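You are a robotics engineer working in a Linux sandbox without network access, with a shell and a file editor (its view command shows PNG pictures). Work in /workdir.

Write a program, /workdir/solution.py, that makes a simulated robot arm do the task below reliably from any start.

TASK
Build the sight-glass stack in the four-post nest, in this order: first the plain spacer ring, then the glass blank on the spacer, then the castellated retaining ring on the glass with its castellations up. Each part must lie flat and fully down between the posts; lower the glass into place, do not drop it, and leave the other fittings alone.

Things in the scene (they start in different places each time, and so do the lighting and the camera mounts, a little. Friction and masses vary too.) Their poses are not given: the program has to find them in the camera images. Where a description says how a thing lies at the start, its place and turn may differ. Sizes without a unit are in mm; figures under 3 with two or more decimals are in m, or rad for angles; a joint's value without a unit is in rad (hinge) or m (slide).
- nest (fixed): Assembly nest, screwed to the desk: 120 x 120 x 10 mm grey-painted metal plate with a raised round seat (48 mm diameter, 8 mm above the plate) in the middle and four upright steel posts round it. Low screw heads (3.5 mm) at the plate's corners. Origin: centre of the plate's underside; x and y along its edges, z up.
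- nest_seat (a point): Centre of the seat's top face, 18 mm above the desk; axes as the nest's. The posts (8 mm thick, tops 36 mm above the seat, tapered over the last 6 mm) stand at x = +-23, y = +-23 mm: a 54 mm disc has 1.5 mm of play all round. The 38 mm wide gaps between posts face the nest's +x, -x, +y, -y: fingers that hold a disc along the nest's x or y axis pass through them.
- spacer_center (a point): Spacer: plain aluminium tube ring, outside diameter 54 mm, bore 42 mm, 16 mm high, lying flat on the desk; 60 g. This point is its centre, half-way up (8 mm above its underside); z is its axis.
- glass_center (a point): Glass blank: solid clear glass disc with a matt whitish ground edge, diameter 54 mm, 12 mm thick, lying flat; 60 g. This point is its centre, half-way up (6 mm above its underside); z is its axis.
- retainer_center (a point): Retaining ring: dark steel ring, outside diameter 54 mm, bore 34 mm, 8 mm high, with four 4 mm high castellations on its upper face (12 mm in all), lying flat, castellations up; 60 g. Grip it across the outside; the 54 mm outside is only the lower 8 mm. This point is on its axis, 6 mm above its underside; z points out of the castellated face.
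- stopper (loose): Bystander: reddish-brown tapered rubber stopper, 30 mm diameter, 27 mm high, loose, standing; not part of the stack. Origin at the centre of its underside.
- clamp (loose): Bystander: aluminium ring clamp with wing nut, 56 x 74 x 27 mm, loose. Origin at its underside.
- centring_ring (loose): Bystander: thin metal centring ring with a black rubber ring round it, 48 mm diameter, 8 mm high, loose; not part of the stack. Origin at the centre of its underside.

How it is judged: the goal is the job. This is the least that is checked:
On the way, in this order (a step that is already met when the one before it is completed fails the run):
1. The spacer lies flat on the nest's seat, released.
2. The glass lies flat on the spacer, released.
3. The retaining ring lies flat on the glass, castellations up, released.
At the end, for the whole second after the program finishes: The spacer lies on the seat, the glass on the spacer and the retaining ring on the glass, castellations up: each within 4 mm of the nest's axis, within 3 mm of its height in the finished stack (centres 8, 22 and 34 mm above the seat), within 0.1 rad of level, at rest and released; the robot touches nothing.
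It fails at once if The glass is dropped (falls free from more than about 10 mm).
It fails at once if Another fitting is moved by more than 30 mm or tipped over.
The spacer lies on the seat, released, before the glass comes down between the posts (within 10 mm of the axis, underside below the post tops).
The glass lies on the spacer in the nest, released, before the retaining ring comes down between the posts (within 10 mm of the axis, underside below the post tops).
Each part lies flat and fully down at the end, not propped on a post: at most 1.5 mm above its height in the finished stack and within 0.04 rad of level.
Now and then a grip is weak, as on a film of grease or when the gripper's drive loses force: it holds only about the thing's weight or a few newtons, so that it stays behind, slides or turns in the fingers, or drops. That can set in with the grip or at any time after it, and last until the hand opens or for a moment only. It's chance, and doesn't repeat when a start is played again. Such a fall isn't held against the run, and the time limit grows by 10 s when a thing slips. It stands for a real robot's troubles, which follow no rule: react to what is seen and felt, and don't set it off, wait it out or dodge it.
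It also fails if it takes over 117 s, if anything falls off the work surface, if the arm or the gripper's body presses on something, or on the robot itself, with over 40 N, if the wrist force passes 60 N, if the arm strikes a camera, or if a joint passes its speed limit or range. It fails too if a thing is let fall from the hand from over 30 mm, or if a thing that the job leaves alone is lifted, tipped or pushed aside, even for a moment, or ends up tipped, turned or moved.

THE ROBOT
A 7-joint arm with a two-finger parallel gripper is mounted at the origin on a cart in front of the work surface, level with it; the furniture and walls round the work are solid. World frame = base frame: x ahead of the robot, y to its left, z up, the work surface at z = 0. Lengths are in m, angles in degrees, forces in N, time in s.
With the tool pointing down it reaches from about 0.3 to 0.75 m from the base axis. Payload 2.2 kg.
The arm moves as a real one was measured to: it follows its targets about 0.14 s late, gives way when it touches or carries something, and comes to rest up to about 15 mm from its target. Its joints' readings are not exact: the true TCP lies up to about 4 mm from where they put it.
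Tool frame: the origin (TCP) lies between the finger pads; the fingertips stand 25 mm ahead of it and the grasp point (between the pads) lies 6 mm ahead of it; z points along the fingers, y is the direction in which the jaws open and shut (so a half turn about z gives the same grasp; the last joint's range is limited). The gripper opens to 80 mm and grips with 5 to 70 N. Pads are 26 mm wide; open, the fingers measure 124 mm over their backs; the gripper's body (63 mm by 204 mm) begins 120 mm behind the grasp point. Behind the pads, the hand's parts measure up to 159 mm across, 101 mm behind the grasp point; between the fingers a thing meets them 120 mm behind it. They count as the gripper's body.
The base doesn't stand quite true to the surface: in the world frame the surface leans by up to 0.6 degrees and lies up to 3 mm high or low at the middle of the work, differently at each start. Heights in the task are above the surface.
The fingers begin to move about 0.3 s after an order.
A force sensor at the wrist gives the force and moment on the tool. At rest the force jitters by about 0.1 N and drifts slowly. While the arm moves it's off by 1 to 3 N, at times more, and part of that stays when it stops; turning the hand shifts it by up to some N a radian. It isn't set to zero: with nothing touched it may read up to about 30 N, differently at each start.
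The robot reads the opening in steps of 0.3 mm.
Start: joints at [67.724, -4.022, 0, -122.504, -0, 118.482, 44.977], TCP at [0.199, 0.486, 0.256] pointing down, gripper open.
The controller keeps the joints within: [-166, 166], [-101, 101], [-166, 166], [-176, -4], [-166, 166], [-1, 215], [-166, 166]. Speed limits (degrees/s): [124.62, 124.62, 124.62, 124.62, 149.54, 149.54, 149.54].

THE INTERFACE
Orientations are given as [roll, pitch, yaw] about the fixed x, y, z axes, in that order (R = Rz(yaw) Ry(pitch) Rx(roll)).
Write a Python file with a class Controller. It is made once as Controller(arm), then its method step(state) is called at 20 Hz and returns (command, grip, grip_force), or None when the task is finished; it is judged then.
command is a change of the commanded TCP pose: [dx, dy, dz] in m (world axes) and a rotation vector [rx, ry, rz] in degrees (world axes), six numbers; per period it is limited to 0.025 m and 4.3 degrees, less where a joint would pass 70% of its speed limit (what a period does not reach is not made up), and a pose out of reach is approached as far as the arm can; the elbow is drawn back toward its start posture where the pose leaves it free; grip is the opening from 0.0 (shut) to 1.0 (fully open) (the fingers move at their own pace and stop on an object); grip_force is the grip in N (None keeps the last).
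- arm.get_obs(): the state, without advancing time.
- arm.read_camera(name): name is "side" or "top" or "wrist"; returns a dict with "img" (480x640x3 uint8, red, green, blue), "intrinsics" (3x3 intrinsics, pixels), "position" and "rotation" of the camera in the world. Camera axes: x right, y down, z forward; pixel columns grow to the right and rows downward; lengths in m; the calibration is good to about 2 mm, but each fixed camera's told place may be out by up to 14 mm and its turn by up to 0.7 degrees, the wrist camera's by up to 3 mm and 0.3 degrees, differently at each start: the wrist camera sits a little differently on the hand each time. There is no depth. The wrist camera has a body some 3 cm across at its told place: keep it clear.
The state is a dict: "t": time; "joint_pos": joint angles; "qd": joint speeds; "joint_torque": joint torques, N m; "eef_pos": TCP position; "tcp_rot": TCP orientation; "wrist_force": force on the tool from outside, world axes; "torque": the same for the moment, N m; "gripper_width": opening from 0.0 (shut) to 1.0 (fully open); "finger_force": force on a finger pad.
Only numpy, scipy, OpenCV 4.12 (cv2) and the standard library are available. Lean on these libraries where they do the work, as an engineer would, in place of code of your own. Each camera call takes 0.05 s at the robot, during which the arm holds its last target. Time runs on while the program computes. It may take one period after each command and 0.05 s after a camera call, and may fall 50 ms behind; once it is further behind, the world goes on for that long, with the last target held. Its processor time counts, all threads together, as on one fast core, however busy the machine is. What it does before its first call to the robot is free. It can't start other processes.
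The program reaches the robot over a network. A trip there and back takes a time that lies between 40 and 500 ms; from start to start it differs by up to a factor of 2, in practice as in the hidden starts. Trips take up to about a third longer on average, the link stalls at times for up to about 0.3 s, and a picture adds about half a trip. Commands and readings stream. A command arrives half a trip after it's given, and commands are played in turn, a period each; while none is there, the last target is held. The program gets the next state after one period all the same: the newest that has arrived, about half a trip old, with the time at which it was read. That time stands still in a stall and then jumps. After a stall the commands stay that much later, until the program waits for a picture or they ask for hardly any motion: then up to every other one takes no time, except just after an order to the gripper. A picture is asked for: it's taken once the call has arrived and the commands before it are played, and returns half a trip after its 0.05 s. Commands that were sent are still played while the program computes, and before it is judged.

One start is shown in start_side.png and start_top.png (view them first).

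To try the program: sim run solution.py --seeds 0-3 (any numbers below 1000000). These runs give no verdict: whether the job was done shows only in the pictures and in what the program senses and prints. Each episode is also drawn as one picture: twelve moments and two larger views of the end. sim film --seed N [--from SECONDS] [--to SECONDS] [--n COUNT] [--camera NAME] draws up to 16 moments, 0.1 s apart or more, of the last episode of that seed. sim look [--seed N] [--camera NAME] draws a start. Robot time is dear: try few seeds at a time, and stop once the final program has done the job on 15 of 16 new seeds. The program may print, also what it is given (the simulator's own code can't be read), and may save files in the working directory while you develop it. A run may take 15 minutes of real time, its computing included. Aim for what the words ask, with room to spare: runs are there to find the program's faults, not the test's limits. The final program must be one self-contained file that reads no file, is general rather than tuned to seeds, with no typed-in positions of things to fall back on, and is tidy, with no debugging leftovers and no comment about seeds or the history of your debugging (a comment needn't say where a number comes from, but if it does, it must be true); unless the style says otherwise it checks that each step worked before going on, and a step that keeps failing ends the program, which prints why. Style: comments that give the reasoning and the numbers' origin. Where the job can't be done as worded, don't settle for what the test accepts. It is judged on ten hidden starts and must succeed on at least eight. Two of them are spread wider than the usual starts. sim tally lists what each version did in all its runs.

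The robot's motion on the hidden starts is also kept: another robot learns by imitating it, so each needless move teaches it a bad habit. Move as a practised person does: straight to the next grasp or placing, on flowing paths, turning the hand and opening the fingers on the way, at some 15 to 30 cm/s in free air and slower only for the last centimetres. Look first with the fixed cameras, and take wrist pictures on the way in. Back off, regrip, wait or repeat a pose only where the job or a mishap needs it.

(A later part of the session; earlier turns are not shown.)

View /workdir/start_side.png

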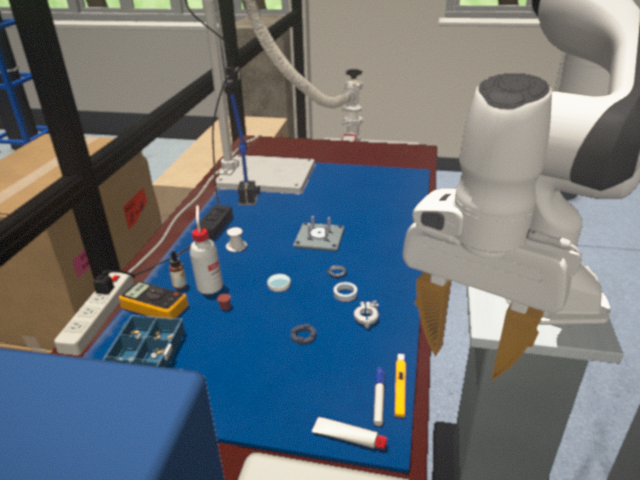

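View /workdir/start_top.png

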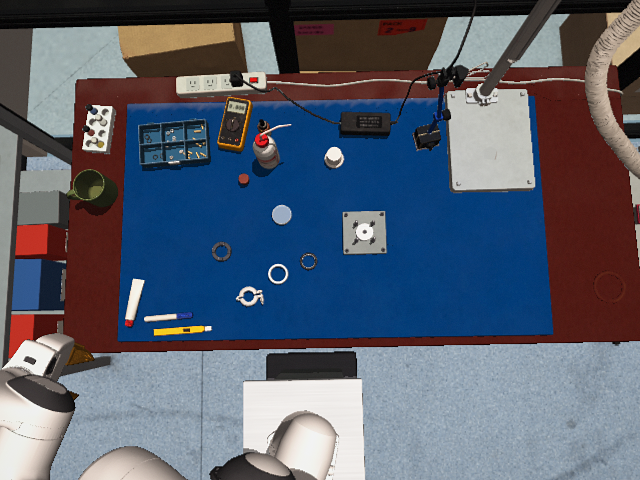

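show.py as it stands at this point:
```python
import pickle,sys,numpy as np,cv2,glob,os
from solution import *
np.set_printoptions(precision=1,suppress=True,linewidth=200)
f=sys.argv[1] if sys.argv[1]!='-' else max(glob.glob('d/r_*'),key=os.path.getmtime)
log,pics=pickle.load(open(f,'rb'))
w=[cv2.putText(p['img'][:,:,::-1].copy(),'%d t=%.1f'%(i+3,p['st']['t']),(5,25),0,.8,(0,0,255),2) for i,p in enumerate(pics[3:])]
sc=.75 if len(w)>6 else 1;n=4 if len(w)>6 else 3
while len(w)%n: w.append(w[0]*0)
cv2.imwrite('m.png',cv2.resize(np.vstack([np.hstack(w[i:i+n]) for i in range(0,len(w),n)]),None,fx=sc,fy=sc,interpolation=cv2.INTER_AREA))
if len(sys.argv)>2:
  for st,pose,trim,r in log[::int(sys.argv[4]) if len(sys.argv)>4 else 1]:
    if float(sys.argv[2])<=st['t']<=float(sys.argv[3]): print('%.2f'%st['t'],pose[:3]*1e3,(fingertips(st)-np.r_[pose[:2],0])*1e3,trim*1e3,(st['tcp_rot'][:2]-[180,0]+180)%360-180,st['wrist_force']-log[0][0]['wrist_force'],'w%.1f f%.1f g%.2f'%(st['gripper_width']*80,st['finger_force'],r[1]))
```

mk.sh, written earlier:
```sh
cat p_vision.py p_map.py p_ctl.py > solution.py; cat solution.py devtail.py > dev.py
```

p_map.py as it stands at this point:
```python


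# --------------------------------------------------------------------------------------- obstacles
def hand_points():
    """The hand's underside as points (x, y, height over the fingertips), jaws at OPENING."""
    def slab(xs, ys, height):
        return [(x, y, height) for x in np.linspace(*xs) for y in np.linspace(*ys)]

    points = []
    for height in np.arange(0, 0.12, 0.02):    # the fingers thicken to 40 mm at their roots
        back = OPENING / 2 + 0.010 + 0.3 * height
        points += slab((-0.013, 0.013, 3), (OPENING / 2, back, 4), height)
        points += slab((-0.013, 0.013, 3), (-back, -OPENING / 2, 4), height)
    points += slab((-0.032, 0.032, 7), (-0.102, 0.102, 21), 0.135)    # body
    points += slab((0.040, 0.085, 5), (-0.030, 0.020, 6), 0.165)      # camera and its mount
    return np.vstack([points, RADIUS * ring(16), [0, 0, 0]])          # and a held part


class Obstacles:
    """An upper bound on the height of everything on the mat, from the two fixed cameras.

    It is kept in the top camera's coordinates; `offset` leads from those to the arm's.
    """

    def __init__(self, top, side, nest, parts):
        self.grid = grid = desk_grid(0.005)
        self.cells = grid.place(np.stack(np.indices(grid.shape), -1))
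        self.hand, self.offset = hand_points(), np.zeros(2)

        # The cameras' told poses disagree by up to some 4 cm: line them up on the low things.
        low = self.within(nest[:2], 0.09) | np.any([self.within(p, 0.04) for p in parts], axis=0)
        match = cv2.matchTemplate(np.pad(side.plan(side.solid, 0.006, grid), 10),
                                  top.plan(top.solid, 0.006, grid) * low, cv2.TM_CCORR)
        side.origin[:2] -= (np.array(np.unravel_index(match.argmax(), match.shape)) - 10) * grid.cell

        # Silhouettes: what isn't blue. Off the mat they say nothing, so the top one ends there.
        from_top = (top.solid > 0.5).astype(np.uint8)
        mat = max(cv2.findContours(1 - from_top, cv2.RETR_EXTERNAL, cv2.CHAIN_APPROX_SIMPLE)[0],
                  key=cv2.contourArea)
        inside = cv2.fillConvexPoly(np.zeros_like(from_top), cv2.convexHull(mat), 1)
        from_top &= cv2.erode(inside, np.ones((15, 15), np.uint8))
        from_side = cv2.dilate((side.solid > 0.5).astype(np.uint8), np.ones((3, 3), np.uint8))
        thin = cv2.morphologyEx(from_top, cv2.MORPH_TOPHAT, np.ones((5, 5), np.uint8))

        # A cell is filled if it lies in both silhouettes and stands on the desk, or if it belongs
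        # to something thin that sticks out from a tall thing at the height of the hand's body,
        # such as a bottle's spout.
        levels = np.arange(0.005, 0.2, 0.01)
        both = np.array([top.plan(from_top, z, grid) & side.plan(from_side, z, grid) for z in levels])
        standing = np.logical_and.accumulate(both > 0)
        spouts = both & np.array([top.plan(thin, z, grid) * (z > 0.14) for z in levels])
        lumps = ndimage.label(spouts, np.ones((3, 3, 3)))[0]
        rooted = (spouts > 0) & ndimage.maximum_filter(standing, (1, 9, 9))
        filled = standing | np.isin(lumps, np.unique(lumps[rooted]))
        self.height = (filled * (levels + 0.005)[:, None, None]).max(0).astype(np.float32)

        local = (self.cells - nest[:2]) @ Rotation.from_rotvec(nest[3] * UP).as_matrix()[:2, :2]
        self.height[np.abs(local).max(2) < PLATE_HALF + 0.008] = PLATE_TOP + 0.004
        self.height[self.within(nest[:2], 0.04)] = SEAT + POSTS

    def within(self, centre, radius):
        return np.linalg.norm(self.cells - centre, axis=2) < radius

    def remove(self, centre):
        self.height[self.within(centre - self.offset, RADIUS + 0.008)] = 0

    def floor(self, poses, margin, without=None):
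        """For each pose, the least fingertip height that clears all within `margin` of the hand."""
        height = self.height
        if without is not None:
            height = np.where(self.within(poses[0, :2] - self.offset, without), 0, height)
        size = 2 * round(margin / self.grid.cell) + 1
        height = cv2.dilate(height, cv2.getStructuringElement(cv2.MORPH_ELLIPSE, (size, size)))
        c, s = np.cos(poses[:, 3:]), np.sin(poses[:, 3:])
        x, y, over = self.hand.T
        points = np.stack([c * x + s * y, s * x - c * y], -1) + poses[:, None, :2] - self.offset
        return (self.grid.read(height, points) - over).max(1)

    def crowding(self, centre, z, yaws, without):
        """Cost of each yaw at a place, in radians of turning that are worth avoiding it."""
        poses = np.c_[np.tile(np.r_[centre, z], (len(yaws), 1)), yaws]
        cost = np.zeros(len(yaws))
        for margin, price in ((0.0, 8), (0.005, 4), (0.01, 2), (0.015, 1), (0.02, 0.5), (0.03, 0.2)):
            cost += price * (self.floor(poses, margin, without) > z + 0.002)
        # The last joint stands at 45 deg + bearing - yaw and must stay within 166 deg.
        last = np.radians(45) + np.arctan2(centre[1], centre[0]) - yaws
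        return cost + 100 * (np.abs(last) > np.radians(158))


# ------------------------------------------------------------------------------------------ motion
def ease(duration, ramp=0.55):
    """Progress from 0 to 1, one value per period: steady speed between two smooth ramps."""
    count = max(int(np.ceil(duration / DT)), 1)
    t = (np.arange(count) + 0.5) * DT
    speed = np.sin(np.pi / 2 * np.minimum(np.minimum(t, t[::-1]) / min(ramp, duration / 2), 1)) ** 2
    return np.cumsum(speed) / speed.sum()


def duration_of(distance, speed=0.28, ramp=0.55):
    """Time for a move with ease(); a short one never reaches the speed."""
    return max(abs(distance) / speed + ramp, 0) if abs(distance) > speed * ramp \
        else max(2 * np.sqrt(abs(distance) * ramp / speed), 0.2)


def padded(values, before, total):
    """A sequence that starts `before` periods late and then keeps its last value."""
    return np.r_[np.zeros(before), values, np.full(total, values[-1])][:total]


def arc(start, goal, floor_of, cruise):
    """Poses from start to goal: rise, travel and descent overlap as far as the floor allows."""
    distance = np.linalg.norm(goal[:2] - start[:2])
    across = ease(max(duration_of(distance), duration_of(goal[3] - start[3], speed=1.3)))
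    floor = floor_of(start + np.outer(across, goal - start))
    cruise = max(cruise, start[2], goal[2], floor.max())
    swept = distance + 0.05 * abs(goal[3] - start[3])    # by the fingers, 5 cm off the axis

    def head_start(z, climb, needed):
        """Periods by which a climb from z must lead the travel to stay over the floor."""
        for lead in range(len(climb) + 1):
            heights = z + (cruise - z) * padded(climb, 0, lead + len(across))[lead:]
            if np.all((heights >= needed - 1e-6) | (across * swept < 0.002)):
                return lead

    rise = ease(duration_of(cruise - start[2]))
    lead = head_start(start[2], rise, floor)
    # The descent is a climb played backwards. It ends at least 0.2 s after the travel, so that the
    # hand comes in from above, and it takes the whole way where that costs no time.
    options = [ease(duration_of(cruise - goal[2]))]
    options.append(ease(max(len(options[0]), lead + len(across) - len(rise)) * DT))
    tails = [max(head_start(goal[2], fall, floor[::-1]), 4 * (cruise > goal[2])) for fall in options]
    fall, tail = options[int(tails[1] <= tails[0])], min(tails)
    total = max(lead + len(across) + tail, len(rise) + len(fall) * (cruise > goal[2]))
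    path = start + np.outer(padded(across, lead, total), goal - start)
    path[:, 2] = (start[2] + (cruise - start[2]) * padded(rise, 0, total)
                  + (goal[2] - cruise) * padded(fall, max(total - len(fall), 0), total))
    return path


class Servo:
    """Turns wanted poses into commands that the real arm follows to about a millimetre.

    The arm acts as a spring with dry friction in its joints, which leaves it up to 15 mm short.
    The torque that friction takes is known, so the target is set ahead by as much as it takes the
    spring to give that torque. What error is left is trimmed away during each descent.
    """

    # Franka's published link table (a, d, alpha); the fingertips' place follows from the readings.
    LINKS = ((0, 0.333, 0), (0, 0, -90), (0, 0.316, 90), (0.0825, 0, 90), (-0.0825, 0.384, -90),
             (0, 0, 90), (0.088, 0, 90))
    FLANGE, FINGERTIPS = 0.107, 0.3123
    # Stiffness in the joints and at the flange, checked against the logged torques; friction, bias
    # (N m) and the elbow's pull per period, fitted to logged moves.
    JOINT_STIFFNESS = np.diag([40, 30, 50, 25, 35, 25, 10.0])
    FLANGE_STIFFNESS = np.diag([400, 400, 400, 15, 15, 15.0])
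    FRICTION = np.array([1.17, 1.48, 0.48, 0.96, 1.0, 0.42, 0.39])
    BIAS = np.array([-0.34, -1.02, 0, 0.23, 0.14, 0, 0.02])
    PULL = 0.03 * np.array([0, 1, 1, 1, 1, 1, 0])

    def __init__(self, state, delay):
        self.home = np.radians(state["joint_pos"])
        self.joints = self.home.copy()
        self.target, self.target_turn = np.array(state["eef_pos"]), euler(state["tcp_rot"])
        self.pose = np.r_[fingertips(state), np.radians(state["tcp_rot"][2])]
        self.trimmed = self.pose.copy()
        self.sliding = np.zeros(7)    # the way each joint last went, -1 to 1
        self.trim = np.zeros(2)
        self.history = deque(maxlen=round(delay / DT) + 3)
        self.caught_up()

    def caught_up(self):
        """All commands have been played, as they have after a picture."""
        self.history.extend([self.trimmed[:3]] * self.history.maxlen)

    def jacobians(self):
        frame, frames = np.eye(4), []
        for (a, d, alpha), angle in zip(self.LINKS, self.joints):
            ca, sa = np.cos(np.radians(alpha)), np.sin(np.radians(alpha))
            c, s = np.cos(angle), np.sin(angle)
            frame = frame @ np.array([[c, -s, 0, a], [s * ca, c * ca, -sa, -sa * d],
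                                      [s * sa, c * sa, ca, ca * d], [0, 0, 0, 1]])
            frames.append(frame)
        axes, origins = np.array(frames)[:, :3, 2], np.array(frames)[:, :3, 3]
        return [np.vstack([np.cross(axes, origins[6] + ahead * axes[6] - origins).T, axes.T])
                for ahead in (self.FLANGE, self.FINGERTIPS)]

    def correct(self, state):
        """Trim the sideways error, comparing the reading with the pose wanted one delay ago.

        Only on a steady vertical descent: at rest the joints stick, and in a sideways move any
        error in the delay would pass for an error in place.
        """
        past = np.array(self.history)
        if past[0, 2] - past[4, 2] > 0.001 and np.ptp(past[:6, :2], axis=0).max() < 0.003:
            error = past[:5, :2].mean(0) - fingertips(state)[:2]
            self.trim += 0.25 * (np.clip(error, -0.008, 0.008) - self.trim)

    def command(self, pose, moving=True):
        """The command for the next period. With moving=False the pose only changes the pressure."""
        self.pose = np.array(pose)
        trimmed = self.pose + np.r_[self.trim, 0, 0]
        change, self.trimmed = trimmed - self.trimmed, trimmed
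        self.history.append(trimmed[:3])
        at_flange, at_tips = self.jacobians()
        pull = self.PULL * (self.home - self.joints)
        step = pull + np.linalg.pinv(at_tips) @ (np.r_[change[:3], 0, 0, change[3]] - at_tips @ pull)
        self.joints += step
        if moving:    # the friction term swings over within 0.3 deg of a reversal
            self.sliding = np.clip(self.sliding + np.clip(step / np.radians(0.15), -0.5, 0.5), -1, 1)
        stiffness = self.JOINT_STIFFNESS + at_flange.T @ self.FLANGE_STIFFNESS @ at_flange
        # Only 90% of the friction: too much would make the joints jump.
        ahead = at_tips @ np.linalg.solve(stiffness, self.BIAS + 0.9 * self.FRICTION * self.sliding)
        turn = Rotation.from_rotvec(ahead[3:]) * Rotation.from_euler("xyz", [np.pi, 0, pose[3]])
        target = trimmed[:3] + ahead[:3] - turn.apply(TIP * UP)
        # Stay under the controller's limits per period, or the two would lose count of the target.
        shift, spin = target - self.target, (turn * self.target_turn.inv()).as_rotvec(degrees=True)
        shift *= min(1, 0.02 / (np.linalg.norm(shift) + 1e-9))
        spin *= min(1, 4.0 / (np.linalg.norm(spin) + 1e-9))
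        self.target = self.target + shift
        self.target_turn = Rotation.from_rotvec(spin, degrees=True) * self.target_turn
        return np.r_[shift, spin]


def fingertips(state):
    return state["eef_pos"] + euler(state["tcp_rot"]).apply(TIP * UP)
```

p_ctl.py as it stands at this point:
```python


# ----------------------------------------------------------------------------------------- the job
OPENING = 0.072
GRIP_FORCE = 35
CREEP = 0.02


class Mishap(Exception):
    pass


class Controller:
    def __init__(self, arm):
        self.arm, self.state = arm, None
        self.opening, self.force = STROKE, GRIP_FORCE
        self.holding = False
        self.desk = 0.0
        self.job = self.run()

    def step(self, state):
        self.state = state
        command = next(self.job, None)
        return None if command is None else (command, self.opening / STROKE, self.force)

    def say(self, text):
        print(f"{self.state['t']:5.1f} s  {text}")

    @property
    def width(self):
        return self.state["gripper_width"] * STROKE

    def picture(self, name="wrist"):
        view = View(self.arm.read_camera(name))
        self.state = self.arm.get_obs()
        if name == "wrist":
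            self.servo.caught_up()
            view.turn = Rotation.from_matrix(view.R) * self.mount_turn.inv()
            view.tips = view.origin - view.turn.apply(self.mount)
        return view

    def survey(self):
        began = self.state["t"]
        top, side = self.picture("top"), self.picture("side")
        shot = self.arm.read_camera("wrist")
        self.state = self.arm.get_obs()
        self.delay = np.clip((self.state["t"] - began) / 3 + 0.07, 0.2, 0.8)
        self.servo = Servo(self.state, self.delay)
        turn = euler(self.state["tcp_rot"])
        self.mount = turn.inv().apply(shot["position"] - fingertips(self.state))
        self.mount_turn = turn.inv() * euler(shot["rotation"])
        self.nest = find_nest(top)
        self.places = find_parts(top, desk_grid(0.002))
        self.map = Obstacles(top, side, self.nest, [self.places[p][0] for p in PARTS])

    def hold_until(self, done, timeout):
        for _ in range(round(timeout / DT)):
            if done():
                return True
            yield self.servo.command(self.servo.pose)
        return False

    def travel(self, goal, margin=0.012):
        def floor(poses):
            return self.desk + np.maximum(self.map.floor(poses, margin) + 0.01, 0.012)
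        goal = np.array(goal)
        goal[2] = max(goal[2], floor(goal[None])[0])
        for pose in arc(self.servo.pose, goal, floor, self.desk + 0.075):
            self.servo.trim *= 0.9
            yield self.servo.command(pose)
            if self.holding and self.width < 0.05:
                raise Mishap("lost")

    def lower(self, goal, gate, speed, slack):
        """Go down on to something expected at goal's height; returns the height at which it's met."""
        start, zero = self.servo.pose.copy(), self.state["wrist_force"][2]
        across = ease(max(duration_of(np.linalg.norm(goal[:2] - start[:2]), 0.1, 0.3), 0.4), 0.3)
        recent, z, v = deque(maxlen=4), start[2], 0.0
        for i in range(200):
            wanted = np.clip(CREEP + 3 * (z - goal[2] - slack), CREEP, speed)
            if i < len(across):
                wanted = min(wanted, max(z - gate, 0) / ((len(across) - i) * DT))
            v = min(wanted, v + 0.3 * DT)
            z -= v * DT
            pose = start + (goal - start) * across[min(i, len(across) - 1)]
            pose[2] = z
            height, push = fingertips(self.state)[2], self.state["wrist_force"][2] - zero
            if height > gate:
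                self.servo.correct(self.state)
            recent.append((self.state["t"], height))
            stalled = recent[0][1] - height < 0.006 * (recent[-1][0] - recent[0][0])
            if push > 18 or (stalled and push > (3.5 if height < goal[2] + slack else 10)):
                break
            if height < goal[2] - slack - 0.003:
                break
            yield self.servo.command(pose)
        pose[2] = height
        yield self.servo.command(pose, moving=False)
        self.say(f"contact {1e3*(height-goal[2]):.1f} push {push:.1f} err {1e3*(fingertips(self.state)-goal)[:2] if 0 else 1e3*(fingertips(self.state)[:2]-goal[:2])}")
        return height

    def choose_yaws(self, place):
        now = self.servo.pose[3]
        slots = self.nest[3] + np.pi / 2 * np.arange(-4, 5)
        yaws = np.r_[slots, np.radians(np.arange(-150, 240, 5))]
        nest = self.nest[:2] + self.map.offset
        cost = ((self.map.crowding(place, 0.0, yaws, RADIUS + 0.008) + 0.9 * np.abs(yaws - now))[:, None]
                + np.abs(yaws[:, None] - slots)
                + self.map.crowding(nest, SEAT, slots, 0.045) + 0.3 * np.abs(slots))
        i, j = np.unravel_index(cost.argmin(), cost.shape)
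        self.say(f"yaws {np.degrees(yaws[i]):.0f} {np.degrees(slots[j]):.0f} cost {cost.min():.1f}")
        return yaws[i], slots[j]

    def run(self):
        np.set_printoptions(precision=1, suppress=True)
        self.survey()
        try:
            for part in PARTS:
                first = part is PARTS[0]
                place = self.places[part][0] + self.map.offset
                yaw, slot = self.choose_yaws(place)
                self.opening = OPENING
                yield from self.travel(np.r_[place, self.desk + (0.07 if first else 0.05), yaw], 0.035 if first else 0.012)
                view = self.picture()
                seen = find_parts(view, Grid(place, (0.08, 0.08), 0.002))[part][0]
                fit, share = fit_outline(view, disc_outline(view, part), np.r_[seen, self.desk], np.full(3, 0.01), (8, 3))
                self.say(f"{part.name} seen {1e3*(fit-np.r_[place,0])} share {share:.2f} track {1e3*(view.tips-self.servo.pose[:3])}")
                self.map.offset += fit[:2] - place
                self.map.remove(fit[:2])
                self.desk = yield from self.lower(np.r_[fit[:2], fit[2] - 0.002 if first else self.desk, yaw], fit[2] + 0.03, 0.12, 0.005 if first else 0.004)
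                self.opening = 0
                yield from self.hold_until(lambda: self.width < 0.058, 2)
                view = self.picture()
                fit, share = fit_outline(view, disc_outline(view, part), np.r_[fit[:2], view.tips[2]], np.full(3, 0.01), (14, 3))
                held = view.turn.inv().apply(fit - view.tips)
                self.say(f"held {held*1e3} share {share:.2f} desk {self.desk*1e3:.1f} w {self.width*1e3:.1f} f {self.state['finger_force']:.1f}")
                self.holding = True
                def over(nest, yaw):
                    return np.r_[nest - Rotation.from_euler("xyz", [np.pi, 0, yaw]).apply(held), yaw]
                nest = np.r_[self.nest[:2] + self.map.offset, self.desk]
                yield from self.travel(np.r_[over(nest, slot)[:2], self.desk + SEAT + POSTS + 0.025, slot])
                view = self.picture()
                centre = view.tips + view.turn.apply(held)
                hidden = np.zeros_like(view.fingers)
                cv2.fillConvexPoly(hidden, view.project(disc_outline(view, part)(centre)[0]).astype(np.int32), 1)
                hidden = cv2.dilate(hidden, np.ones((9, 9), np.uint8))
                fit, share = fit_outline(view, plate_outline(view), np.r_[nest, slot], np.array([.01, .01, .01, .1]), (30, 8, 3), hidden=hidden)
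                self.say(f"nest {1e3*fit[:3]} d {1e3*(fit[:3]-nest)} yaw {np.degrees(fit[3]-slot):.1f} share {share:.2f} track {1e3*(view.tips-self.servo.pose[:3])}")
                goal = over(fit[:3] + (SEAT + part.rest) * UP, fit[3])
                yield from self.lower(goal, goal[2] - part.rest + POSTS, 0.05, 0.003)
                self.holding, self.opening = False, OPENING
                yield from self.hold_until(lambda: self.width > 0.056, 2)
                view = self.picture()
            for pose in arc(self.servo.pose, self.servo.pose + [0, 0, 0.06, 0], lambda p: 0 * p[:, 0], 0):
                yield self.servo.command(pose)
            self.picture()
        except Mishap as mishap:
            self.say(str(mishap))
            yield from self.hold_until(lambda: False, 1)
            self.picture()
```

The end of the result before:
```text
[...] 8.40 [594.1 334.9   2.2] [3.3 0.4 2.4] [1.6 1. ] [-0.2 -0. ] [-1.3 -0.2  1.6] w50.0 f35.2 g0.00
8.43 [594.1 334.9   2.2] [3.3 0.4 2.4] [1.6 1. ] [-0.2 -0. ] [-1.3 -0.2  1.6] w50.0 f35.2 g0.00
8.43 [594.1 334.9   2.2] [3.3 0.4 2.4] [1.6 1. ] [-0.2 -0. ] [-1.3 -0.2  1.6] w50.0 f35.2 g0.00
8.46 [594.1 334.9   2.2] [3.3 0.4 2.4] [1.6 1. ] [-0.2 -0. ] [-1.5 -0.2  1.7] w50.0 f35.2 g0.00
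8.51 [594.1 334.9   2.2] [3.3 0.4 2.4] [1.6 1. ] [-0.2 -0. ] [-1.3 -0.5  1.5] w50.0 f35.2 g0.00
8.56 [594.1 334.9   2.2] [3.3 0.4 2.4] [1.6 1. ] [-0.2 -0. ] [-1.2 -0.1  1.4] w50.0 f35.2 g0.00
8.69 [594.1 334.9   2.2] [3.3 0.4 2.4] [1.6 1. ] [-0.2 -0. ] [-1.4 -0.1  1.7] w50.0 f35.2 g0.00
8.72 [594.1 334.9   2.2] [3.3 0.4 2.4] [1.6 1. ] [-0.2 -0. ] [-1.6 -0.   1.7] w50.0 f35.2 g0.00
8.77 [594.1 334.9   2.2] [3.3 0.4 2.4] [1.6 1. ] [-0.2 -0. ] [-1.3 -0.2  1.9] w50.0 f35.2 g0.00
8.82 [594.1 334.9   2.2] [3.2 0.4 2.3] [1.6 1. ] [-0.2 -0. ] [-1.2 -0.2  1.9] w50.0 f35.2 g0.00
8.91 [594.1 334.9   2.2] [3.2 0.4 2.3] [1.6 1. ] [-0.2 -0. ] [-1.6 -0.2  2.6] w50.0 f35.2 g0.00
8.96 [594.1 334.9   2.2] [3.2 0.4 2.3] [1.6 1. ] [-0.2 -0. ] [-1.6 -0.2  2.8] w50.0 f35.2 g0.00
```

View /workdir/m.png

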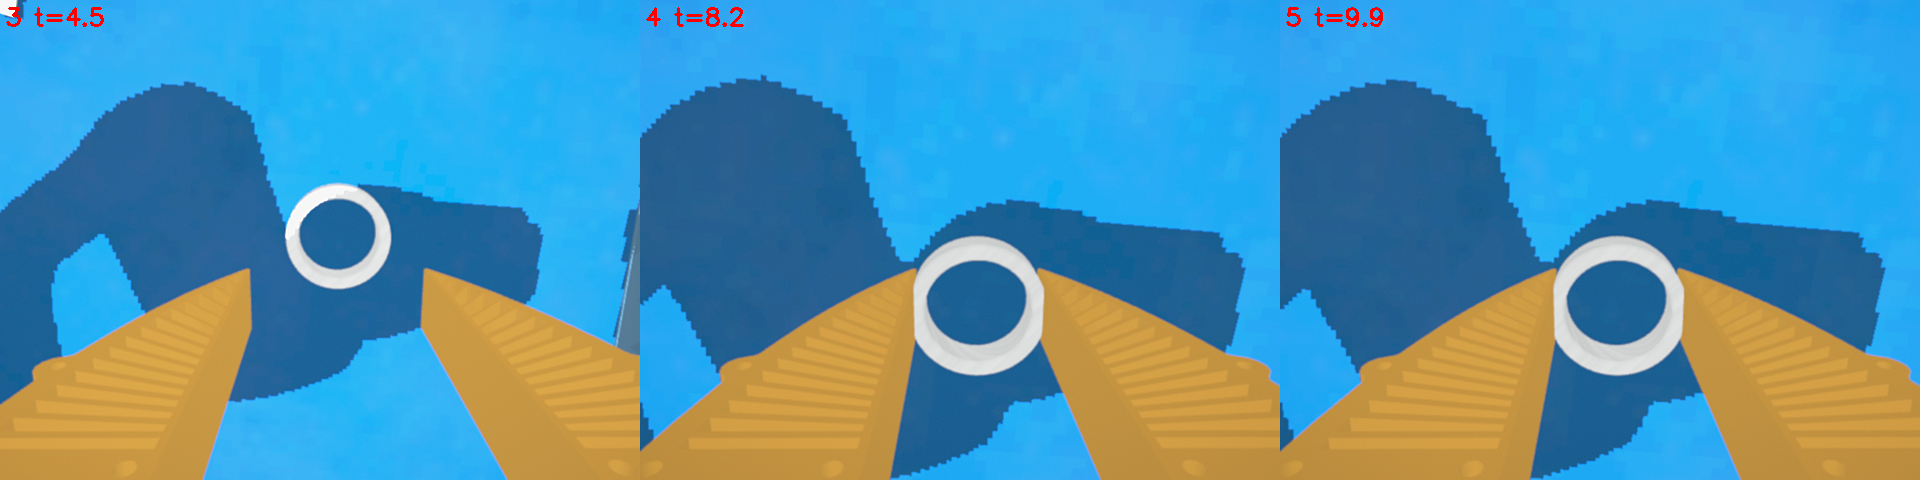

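```bash
cd /workdir; python3 - <<'E'
s=open('p_map.py').read()
a=s.index("        self.history = deque(");b=s.index("    def jacobians")
s=s[:a]+"\n"+s[b:]
a=s.index("    def correct(");b=s.index("    def command(")
s=s[:a]+'''    def correct(self, sent, tips):
        """Trim the sideways error of a descent, given the places sent so far and the one read.

        The reading is an unknown time old, so it is compared with what was sent for its height.
        The first 3 mm are left out: there the joints are still breaking loose.
        """
        sent = np.array(sent)[::-1]
        if tips[2] < sent[-1, 2] - 0.003:
            error = [np.interp(tips[2], sent[:, 2], sent[:, k]) - tips[k] for k in (0, 1)]
            self.trim += 0.25 * (np.clip(error, -0.006, 0.006) - self.trim)

'''+s[b:]
s=s.replace("        self.history.append(trimmed[:3])\n","").replace("state, delay):","state):")
open('p_map.py','w').write(s)
s=open('p_ctl.py').read()
s=s.replace("            self.servo.caught_up()\n","").replace("        self.delay = np.clip((self.state[\"t\"] - began) / 3 + 0.07, 0.2, 0.8)\n","").replace(", self.delay)",")")
s=s.replace("self.width < 0.05:","self.width < 0.045:")
s=s.replace('''            if height > gate:
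                self.servo.correct(self.state)
''','''            sent.append(self.servo.trimmed[:3])
            if self.holding and height > gate:
                self.servo.correct(sent, fingertips(self.state))
            if not self.holding and z < goal[2] - 0.001:
                self.opening = 0
''').replace("        recent, z, v =","        sent = []\n        recent, z, v =")
s=s.replace("self.hold_until(lambda: self.width < 0.058, 2)","self.hold_until(lambda: self.width < 0.066, 2)")
s=s.replace("self.hold_until(lambda: self.width > 0.056, 2)","self.hold_until(lambda: False, 0.5)")
open('p_ctl.py','w').write(s)
E
sh mk.sh; sim run dev.py --seeds 3; python3 show.py - 8 14
```

View /workdir/m.png

```text
seed 3: ran (40.43 s, 0.07 s of it while the program computed)
  peaks (forces smoothed over 0.04 s; joint_speed as a share of its limit): {'wrist_N': 10.57, 'joint_speed': 0.33}
  printed:
      1.4 s  yaws 95 95 cost 0.9
      4.5 s  spacer seen [ 1.5 11.2  4.5] share 1.00 track [-0.3 -3.6 -3.8]
      6.6 s  contact -0.4 push 3.7 err [-1.4 -2.2]
      7.3 s  held [ 1.5 -0.4 -1.5] share 1.00 desk 2.0 w 50.2 f 36.0
     11.0 s  nest [ 539.8 -345.9   -0.4] d [-0.2 -0.9 -2.4] yaw 0.7 share 1.00 track [-5.8 -0.6 -1.5]
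     13.2 s  contact 1.0 push 3.6 err [ 0.1 -0.1]
     14.4 s  yaws 95 95 cost 0.5
     17.6 s  glass seen [-0.5  0.1  3.6] share 1.00 track [-1.1  3.9 -1.1]
     19.4 s  contact -1.1 push 4.3 err [-1.9  1.4]
     20.2 s  held [-2.  -0.4 -1.2] share 1.00 desk 1.0 w 50.2 f 35.6
     22.9 s  nest [ 539.7 -345.9   -0.4] d [ 0.2 -1.  -1.3] yaw 0.7 share 1.00 track [-4.5 -0.4 -1.4]
     24.8 s  contact 0.7 push 3.6 err [0.2 0.8]
     25.9 s  yaws 95 95 cost 0.5
     29.2 s  retainer seen [0.9 0.2 1.5] share 0.99 track [-1.6  2.7 -0.2]
     31.1 s  contact -1.0 push 4.0 err [0.3 0.5]
     31.8 s  held [-1.2 -0.3 -1.1] share 0.86 desk 0.0 w 49.4 f 36.0
     34.7 s  nest [ 539.7 -346.    -0.3] d [-0.7 -1.2 -0.3] yaw 0.7 share 1.00 track [-5.3 -0.6 -1.4]
     36.4 s  contact 0.5 push 4.0 err [0.2 0.8]
    saved /workdir/d/r_34474_218576.pkl
seed 3 drawn, picture: /workdir/pics/film_4_3.png
1 run
8.01 [585.9 230.6  80.9] [ 11.2 102.5   3.4] [0. 0.] [-0.3  0. ] [-1.1  0.3 -1.9] w50.0 f35.0 g0.00
8.06 [584.8 216.7  81. ] [ 11.2 115.6   5.9] [0. 0.] [-0.1  0.1] [-0.6  0.5 -2.3] w50.0 f35.0 g0.00
8.11 [583.7 202.8  81. ] [ 12.  128.   10.4] [0. 0.] [0.1 0.2] [-0.6  0.8 -1.3] w50.0 f35.0 g0.00
8.16 [582.6 188.9  81. ] [ 13.4 139.1  16.8] [0. 0.] [0.1 0.3] [-1.6  1.  -2.2] w50.0 f35.0 g0.00
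8.19 [581.5 175.   81. ] [ 15.  150.3  22. ] [0. 0.] [0.1 0.3] [-1.4  0.8 -2.2] w50.0 f35.0 g0.00
8.24 [580.4 161.1  81. ] [ 16.9 158.7  31. ] [0. 0.] [0.1 0.4] [-1.4  2.  -1.7] w50.0 f35.0 g0.00
8.29 [579.3 147.2  81. ] [ 18.8 165.2  41. ] [0. 0.] [0.  0.3] [-1.7  2.6  0.6] w50.0 f35.0 g0.00
8.38 [578.2 133.3  81. ] [ 21.1 162.4  57.7] [0. 0.] [-0.1  0.2] [-0.8  0.4  1.2] w50.0 f35.0 g0.00
8.43 [577.1 119.4  81. ] [ 22.8 163.8  66.6] [0. 0.] [-0.2  0. ] [-0.5 -0.6  0.6] w50.0 f35.0 g0.00
8.43 [576.  105.5  81. ] [ 24.  175.5  68. ] [0. 0.] [-0.2 -0. ] [0.4 0.1 1.8] w50.0 f35.0 g0.00
8.43 [575.   91.6  81. ] [ 25.1 189.4  68. ] [0. 0.] [-0.2 -0. ] [0.4 0.1 1.8] w50.0 f35.0 g0.00
8.48 [573.9  77.7  81. ] [ 26.  189.   74.9] [0. 0.] [-0.3 -0.1] [0.5 0.6 1.2] w50.0 f35.0 g0.00
8.53 [572.8  63.8  81. ] [ 26.1 187.5  79.8] [0. 0.] [-0.2 -0.1] [-0.2 -0.2  0.3] w50.0 f35.0 g0.00
8.67 [571.7  49.8  81. ] [ 23.2 160.1  83.9] [0. 0.] [-0.2 -0.1] [-1.   0.5  0.9] w50.0 f35.0 g0.00
8.72 [570.6  35.9  81. ] [ 22.4 159.   83.1] [0. 0.] [-0.1 -0.1] [-0.9 -0.4 -2.1] w50.0 f35.0 g0.00
8.74 [569.5  22.   81. ] [ 22.5 165.7  82.5] [0. 0.] [-0.1 -0.1] [-0.7  0.4 -1.4] w50.0 f35.0 g0.00
8.79 [568.4   8.1  81. ] [ 21.6 165.6  81.2] [0. 0.] [ 0.  -0.1] [-1.2  0.3 -0.9] w50.0 f35.0 g0.00
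8.84 [567.3  -5.8  81. ] [ 20.7 166.1  79.8] [0. 0.] [ 0.1 -0. ] [-2.   1.2 -1.4] w50.0 f35.0 g0.00
8.93 [566.2 -19.7  81. ] [ 18.5 155.6  78. ] [0. 0.] [0.1 0. ] [ 0.3 -0.7 -1.3] w50.0 f35.0 g0.00
8.98 [565.1 -33.6  81. ] [ 18.  156.   77.5] [0. 0.] [0.2 0. ] [ 1.9 -0.8 -1.4] w50.0 f35.0 g0.00
9.04 [564.  -47.5  81. ] [ 17.4 154.   77.3] [0. 0.] [0.2 0. ] [-0.   2.8 -1.4] w50.0 f35.0 g0.00
9.09 [562.9 -61.4  81. ] [ 17.1 154.1  77.3] [0. 0.] [0.2 0. ] [ 0.5  1.3 -0.7] w50.0 f35.0 g0.00
9.14 [561.8 -75.3  81. ] [ 16.8 154.   77.5] [0. 0.] [0.2 0. ] [ 0.5  0.1 -1.3] w50.0 f35.0 g0.00
9.18 [560.7 -89.2  81. ] [ 16.7 156.1  77.8] [0. 0.] [0.2 0. ] [ 0.4  0.2 -0.3] w50.0 f35.0 g0.00
9.23 [ 559.6 -103.1   81. ] [ 16.3 155.9  78.1] [0. 0.] [0.2 0. ] [-0.4  1.3 -1.6] w50.0 f35.0 g0.00
9.28 [ 558.5 -117.    81. ] [ 15.9 155.7  78.4] [0. 0.] [0.2 0. ] [-1.3  0.4 -0.3] w50.0 f35.0 g0.00
9.28 [ 557.4 -130.9   81. ] [ 17.  169.6  78.4] [0. 0.] [0.2 0. ] [-1.3  0.4 -0.3] w50.0 f35.0 g0.00
9.30 [ 556.4 -144.8   81. ] [ 17.6 178.8  78.5] [0. 0.] [ 0.2 -0. ] [-1.2 -1.   0.5] w50.0 f35.0 g0.00
9.35 [ 555.3 -158.7   81. ] [ 17.2 179.3  78.8] [0. 0.] [ 0.2 -0. ] [-1.4 -0.6 -0.5] w50.0 f35.0 g0.00
9.40 [ 554.2 -172.6   81. ] [ 16.8 181.1  79. ] [0. 0.] [ 0.2 -0. ] [-1.4 -0.2 -0. ] w50.0 f35.0 g0.00
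9.54 [ 553.1 -186.5   81. ] [ 13.9 162.2  79.3] [0. 0.] [ 0.1 -0.1] [-0.4  0.3 -0.1] w50.0 f35.0 g0.00
9.56 [ 552.  -200.5   81. ] [ 14.6 172.   79.3] [0. 0.] [ 0.1 -0.1] [-0.7 -0.7  1. ] w50.0 f35.0 g0.00
9.60 [ 550.9 -214.4   81. ] [ 14.6 175.5  79.3] [0. 0.] [ 0.1 -0.1] [-1.2  0.4  0.3] w50.0 f35.0 g0.00
9.65 [ 549.8 -228.3   81. ] [ 14.7 176.2  79.4] [0. 0.] [ 0.1 -0.1] [-1.3  0.5 -0.5] w50.0 f35.0 g0.00
9.72 [ 548.7 -242.2   81. ] [ 13.9 171.8  79.6] [0. 0.] [ 0.1 -0.1] [-0.4  0.  -1.2] w50.0 f35.0 g0.00
9.77 [ 547.6 -256.1   81. ] [ 13.2 171.7  79.8] [0. 0.] [ 0.1 -0.1] [-0.2  1.3  0.2] w50.0 f35.0 g0.00
9.82 [ 546.5 -270.    81. ] [ 12.4 171.5  79.9] [0. 0.] [ 0.1 -0.1] [-0.2  0.8 -0.5] w50.0 f35.0 g0.00
9.87 [ 545.4 -283.8   81. ] [ 11.6 171.2  80.1] [0. 0.] [ 0.1 -0.1] [-0.6  0.9 -0.4] w50.0 f35.0 g0.00
9.92 [ 544.4 -297.1   81. ] [ 10.9 170.5  80.3] [0. 0.] [ 0.1 -0.1] [-0.2  0.6 -0.2] w50.0 f35.0 g0.00
9.97 [ 543.4 -309.3   81. ] [ 10.3 168.9  80.5] [0. 0.] [ 0.1 -0.1] [-0.5 -1.  -2.6] w50.0 f35.0 g0.00
10.01 [ 542.6 -320.    81. ] [  9.9 168.1  80.7] [0. 0.] [ 0.1 -0.1] [-1.1  0.2 -2. ] w50.0 f35.0 g0.00
10.06 [ 541.9 -328.9   81. ] [  9.2 163.3  80.9] [0. 0.] [ 0.1 -0.1] [-0.6  2.  -1.4] w50.0 f35.0 g0.00
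10.11 [ 541.3 -335.9   81. ] [  8.3 156.7  81. ] [0. 0.] [ 0.  -0.1] [-1.3  1.6 -1.3] w50.0 f35.0 g0.00
10.19 [ 540.9 -340.9   81. ] [  6.5 139.2  81.2] [0. 0.] [ 0.  -0.1] [-0.7  1.1 -1.1] w50.0 f35.0 g0.00
10.24 [ 540.7 -344.1   81. ] [  5.5 128.9  81.3] [0. 0.] [ 0.  -0.1] [ 0.4 -1.  -0.9] w50.0 f35.0 g0.00
10.29 [ 540.5 -345.8   81. ] [  4.3 117.   81.4] [0. 0.] [-0.  -0.1] [-0.9 -1.5  0.5] w50.0 f35.0 g0.00
10.34 [ 540.5 -346.4   81. ] [  3.1 104.1  81.5] [0. 0.] [-0.  -0.1] [-1.  -0.  -1.6] w50.0 f35.0 g0.00
10.39 [ 540.5 -346.5   81. ] [ 1.8 90.6 81.5] [0. 0.] [-0.  -0.1] [-0.8  2.3 -1.4] w50.0 f35.0 g0.00
10.43 [ 540.5 -346.5   80.3] [ 0.7 79.4 81.6] [0. 0.] [-0.  -0.1] [-2.8 -0.5 -2.1] w50.0 f35.0 g0.00
11.05 [ 540.5 -346.5   78.8] [-2.6 -0.7 78.4] [0. 0.] [ 0.2 -0. ] [-0.8  0.4 -0.8] w50.0 f35.0 g0.00
11.10 [ 540.4 -346.7   76.5] [-1.9  0.4 78.5] [0. 0.] [ 0.2 -0.1] [-0.6  0.5 -1. ] w50.0 f35.0 g0.00
11.16 [ 540.4 -346.9   74. ] [-1.3  1.2 78.5] [0. 0.] [ 0.1 -0.1] [-0.7  0.5 -1.2] w50.0 f35.0 g0.00
11.21 [ 540.4 -347.1   71.5] [-1.1  1.7 78.6] [0. 0.] [ 0.1 -0.1] [-0.5  0.5 -0.8] w50.0 f35.0 g0.00
11.29 [ 540.3 -347.3   69. ] [-1.   1.9 78.7] [0. 0.] [ 0.1 -0.1] [-1.   0.3 -0.9] w50.0 f35.0 g0.00
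11.34 [ 540.3 -347.3   66.5] [-0.9  2.  78.7] [0. 0.] [ 0.1 -0.1] [-0.8  0.2 -1. ] w50.0 f35.0 g0.00
11.39 [ 540.3 -347.3   64. ] [-0.9  2.  78.7] [0. 0.] [ 0.1 -0.1] [-0.9  0.1 -0.9] w50.0 f35.0 g0.00
11.43 [ 540.3 -347.3   61.5] [-0.9  2.  78.7] [0. 0.] [ 0.1 -0.1] [-0.9  0.2 -1.1] w50.0 f35.0 g0.00
11.47 [ 540.3 -347.3   59. ] [-0.9  2.  78.7] [0. 0.] [ 0.1 -0.1] [-1.   0.4 -1.1] w50.0 f35.0 g0.00
11.53 [ 540.3 -347.3   56.5] [-0.9  2.  78.6] [0. 0.] [ 0.1 -0.1] [-0.9  0.2 -0.9] w50.0 f35.0 g0.00
11.57 [ 540.3 -347.3   54. ] [-1.   2.2 78.3] [0. 0.] [ 0.2 -0.1] [-1.1  0.4 -0.6] w50.0 f35.0 g0.00
11.62 [ 540.3 -347.3   51.5] [-0.9  2.3 77.7] [ 0.3 -0.4] [ 0.2 -0.1] [-0.9  0.5 -1. ] w50.0 f35.0 g0.00
11.71 [ 540.3 -347.3   49. ] [-0.1  2.  75.5] [ 0.2 -0.6] [ 0.1 -0. ] [-0.9  0.9 -0.2] w50.0 f35.0 g0.00
11.76 [ 540.3 -347.3   46.5] [ 0.3  1.7 73.4] [ 0.1 -0.8] [0.1 0. ] [-0.5  0.4 -0.9] w50.0 f35.0 g0.00
11.81 [ 540.3 -347.3   44. ] [ 0.4  1.5 70.8] [-0.  -0.9] [0.1 0. ] [-1.5  0.6 -1.5] w50.0 f35.0 g0.00
11.83 [ 540.3 -347.3   41.5] [ 0.4  1.4 69.4] [-0.1 -1. ] [0.1 0. ] [-0.6  0.3 -1.3] w50.0 f35.0 g0.00
11.88 [ 540.3 -347.3   39. ] [ 0.1  1.3 66.3] [-0.1 -1.1] [0.1 0. ] [ 0.5  0.5 -0.4] w50.0 f35.0 g0.00
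11.93 [ 540.3 -347.3   36.5] [-0.4  1.2 63.3] [ 0.  -1.1] [0.1 0. ] [ 0.5  0.6 -0.9] w50.0 f35.0 g0.00
12.01 [ 540.3 -347.3   34. ] [-0.9  1.2 59.1] [ 0.2 -1.1] [0.1 0. ] [-0.4  0.2 -1.8] w50.0 f35.0 g0.00
12.06 [ 540.3 -347.3   31.5] [-1.1  1.2 56.6] [ 0.5 -1.2] [0.1 0. ] [-1.   0.3 -1.1] w50.0 f35.0 g0.00
12.09 [ 540.3 -347.3   29. ] [-1.1  1.2 55.1] [ 0.6 -1.2] [ 0.1 -0. ] [-0.6  0.4 -1.1] w50.0 f35.0 g0.00
12.14 [ 540.3 -347.3   26.6] [-1.   1.2 52.9] [ 0.7 -1.2] [ 0.2 -0. ] [-0.4  0.4 -0.3] w50.0 f35.0 g0.00
12.19 [ 540.3 -347.3   24.4] [-0.9  1.1 50.7] [ 0.7 -1.2] [ 0.1 -0. ] [-0.8 -0.  -0.3] w50.0 f35.0 g0.00
12.25 [ 540.3 -347.3   22.6] [-0.7  1.  48.2] [ 0.7 -1.2] [0.1 0. ] [-0.9  0.4  0. ] w50.0 f35.0 g0.00
12.30 [ 540.3 -347.3   21.1] [-0.7  0.9 46. ] [ 0.7 -1.2] [0.1 0. ] [-1.3  0.5 -0.2] w50.0 f35.0 g0.00
12.35 [ 540.3 -347.3   19.8] [-0.7  0.7 43.7] [ 0.7 -1.2] [0.1 0. ] [-0.5  0.5 -0.7] w50.0 f35.0 g0.00
12.38 [ 540.3 -347.3   18.7] [-0.8  0.6 42.5] [ 0.7 -1.2] [0.1 0. ] [-1.2  0.8 -0.6] w50.0 f35.0 g0.00
12.42 [ 540.3 -347.3   17.7] [-0.9  0.5 40.6] [ 0.7 -1.2] [0.1 0. ] [-0.5  0.6 -1. ] w50.0 f35.0 g0.00
12.47 [ 540.3 -347.3   16.7] [-0.9  0.4 38.1] [ 0.7 -1.2] [0.1 0. ] [-1.2  0.2 -1.2] w50.0 f35.0 g0.00
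12.52 [ 540.3 -347.3   15.7] [-0.9  0.3 35.7] [ 0.7 -1.2] [0.1 0. ] [-0.8 -0.2 -0.6] w50.0 f35.0 g0.00
12.52 [ 540.3 -347.3   14.7] [-0.9  0.3 35.7] [ 0.7 -1.2] [0.1 0. ] [-0.8 -0.2 -0.6] w50.0 f35.0 g0.00
12.57 [ 540.3 -347.3   13.7] [-0.9  0.3 33.2] [ 0.7 -1.2] [0.1 0. ] [-0.5  0.1 -0.6] w50.0 f35.0 g0.00
12.62 [ 540.3 -347.3   12.7] [-0.8  0.3 30.8] [ 0.7 -1.2] [ 0.1 -0. ] [-0.3  0.3 -0.9] w50.0 f35.0 g0.00
12.78 [ 540.3 -347.3   11.7] [-0.7  0.4 23.3] [ 0.7 -1.2] [ 0.1 -0. ] [-0.6  0.3 -1. ] w50.0 f35.0 g0.00
12.80 [ 540.3 -347.3   10.7] [-0.7  0.4 22.2] [ 0.7 -1.2] [ 0.1 -0. ] [-0.8  0.1 -0.8] w50.0 f35.0 g0.00
12.84 [ 540.3 -347.3    9.7] [-0.7  0.5 20.5] [ 0.7 -1.2] [ 0.1 -0. ] [-1.2  0.3 -1. ] w50.0 f35.0 g0.00
12.89 [ 540.3 -347.3    8.7] [-0.8  0.5 18.8] [ 0.7 -1.2] [ 0.2 -0. ] [-0.2  0.2 -1.5] w50.0 f35.0 g0.00
12.93 [ 540.3 -347.3    7.7] [-0.8  0.5 17.5] [ 0.7 -1.2] [ 0.2 -0. ] [-0.3  1.  -1.3] w50.0 f35.0 g0.00
12.93 [ 540.3 -347.3    6.7] [-0.8  0.5 17.5] [ 0.7 -1.2] [ 0.2 -0. ] [-0.3  1.  -1.3] w50.0 f35.0 g0.00
12.98 [ 540.3 -347.3    5.7] [-0.5  0.3 17.2] [ 0.7 -1.2] [0.1 0. ] [-0.1  0.4  1.1] w50.0 f35.0 g0.00
13.03 [ 540.3 -347.3    4.7] [-0.2  0.1 17.2] [ 0.7 -1.2] [0.1 0. ] [-1.2  0.6  1.8] w50.0 f35.0 g0.00
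13.12 [ 540.3 -347.3   17.2] [ 0.  -0.1 17.2] [ 0.7 -1.2] [0.  0.1] [-1.8  0.8  2.4] w50.0 f35.0 g0.00
13.17 [ 540.3 -347.3   17.2] [ 0.1 -0.1 17.1] [ 0.7 -1.2] [-0.   0.1] [-1.6  0.8  2.9] w50.0 f35.0 g0.90
13.22 [ 540.3 -347.3   17.2] [ 0.3 -0.2 17.1] [ 0.7 -1.2] [-0.   0.1] [-1.8  0.6  3.2] w50.0 f35.0 g0.90
13.32 [ 540.3 -347.3   17.2] [ 0.5 -0.4 17.1] [ 0.7 -1.2] [-0.1  0.1] [-1.9  0.6  4. ] w50.0 f35.0 g0.90
13.37 [ 540.3 -347.3   17.2] [ 0.6 -0.4 17. ] [ 0.7 -1.2] [-0.1  0.1] [-1.8  0.8  4.1] w50.0 f35.0 g0.90
13.42 [ 540.3 -347.3   17.2] [ 0.7 -0.5 17. ] [ 0.7 -1.2] [-0.2  0.1] [-2.1  0.8  4.4] w50.0 f35.0 g0.90
13.47 [ 540.3 -347.3   17.2] [ 0.8 -0.6 17. ] [ 0.7 -1.2] [-0.2  0.1] [-1.7  0.9  4.9] w50.0 f35.0 g0.90
13.53 [ 540.3 -347.3   17.2] [ 1.  -0.7 16.9] [ 0.7 -1.2] [-0.2  0.1] [-1.9  0.8  5.3] w50.0 f35.0 g0.90
13.57 [ 540.3 -347.3   17.2] [ 1.1 -0.8 16.9] [ 0.7 -1.2] [-0.2  0.1] [-2.5  1.2  5.7] w50.0 f35.0 g0.90
13.62 [ 540.3 -347.3   17.2] [ 1.3 -0.9 16.9] [ 0.7 -1.2] [-0.3  0.2] [-2.   0.8  6.3] w50.0 f35.0 g0.90
13.68 [ 540.3 -347.3   17.2] [ 1.5 -1.  17. ] [ 0.7 -1.2] [-0.3  0.2] [-1.5  0.8  3.3] w50.0 f35.0 g0.90
13.72 [ 540.3 -347.3   17.3] [ 1.5 -1.  17. ] [ 0.7 -1.1] [-0.3  0.2] [-1.9  1.2  3.3] w50.0 f35.0 g0.90
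```

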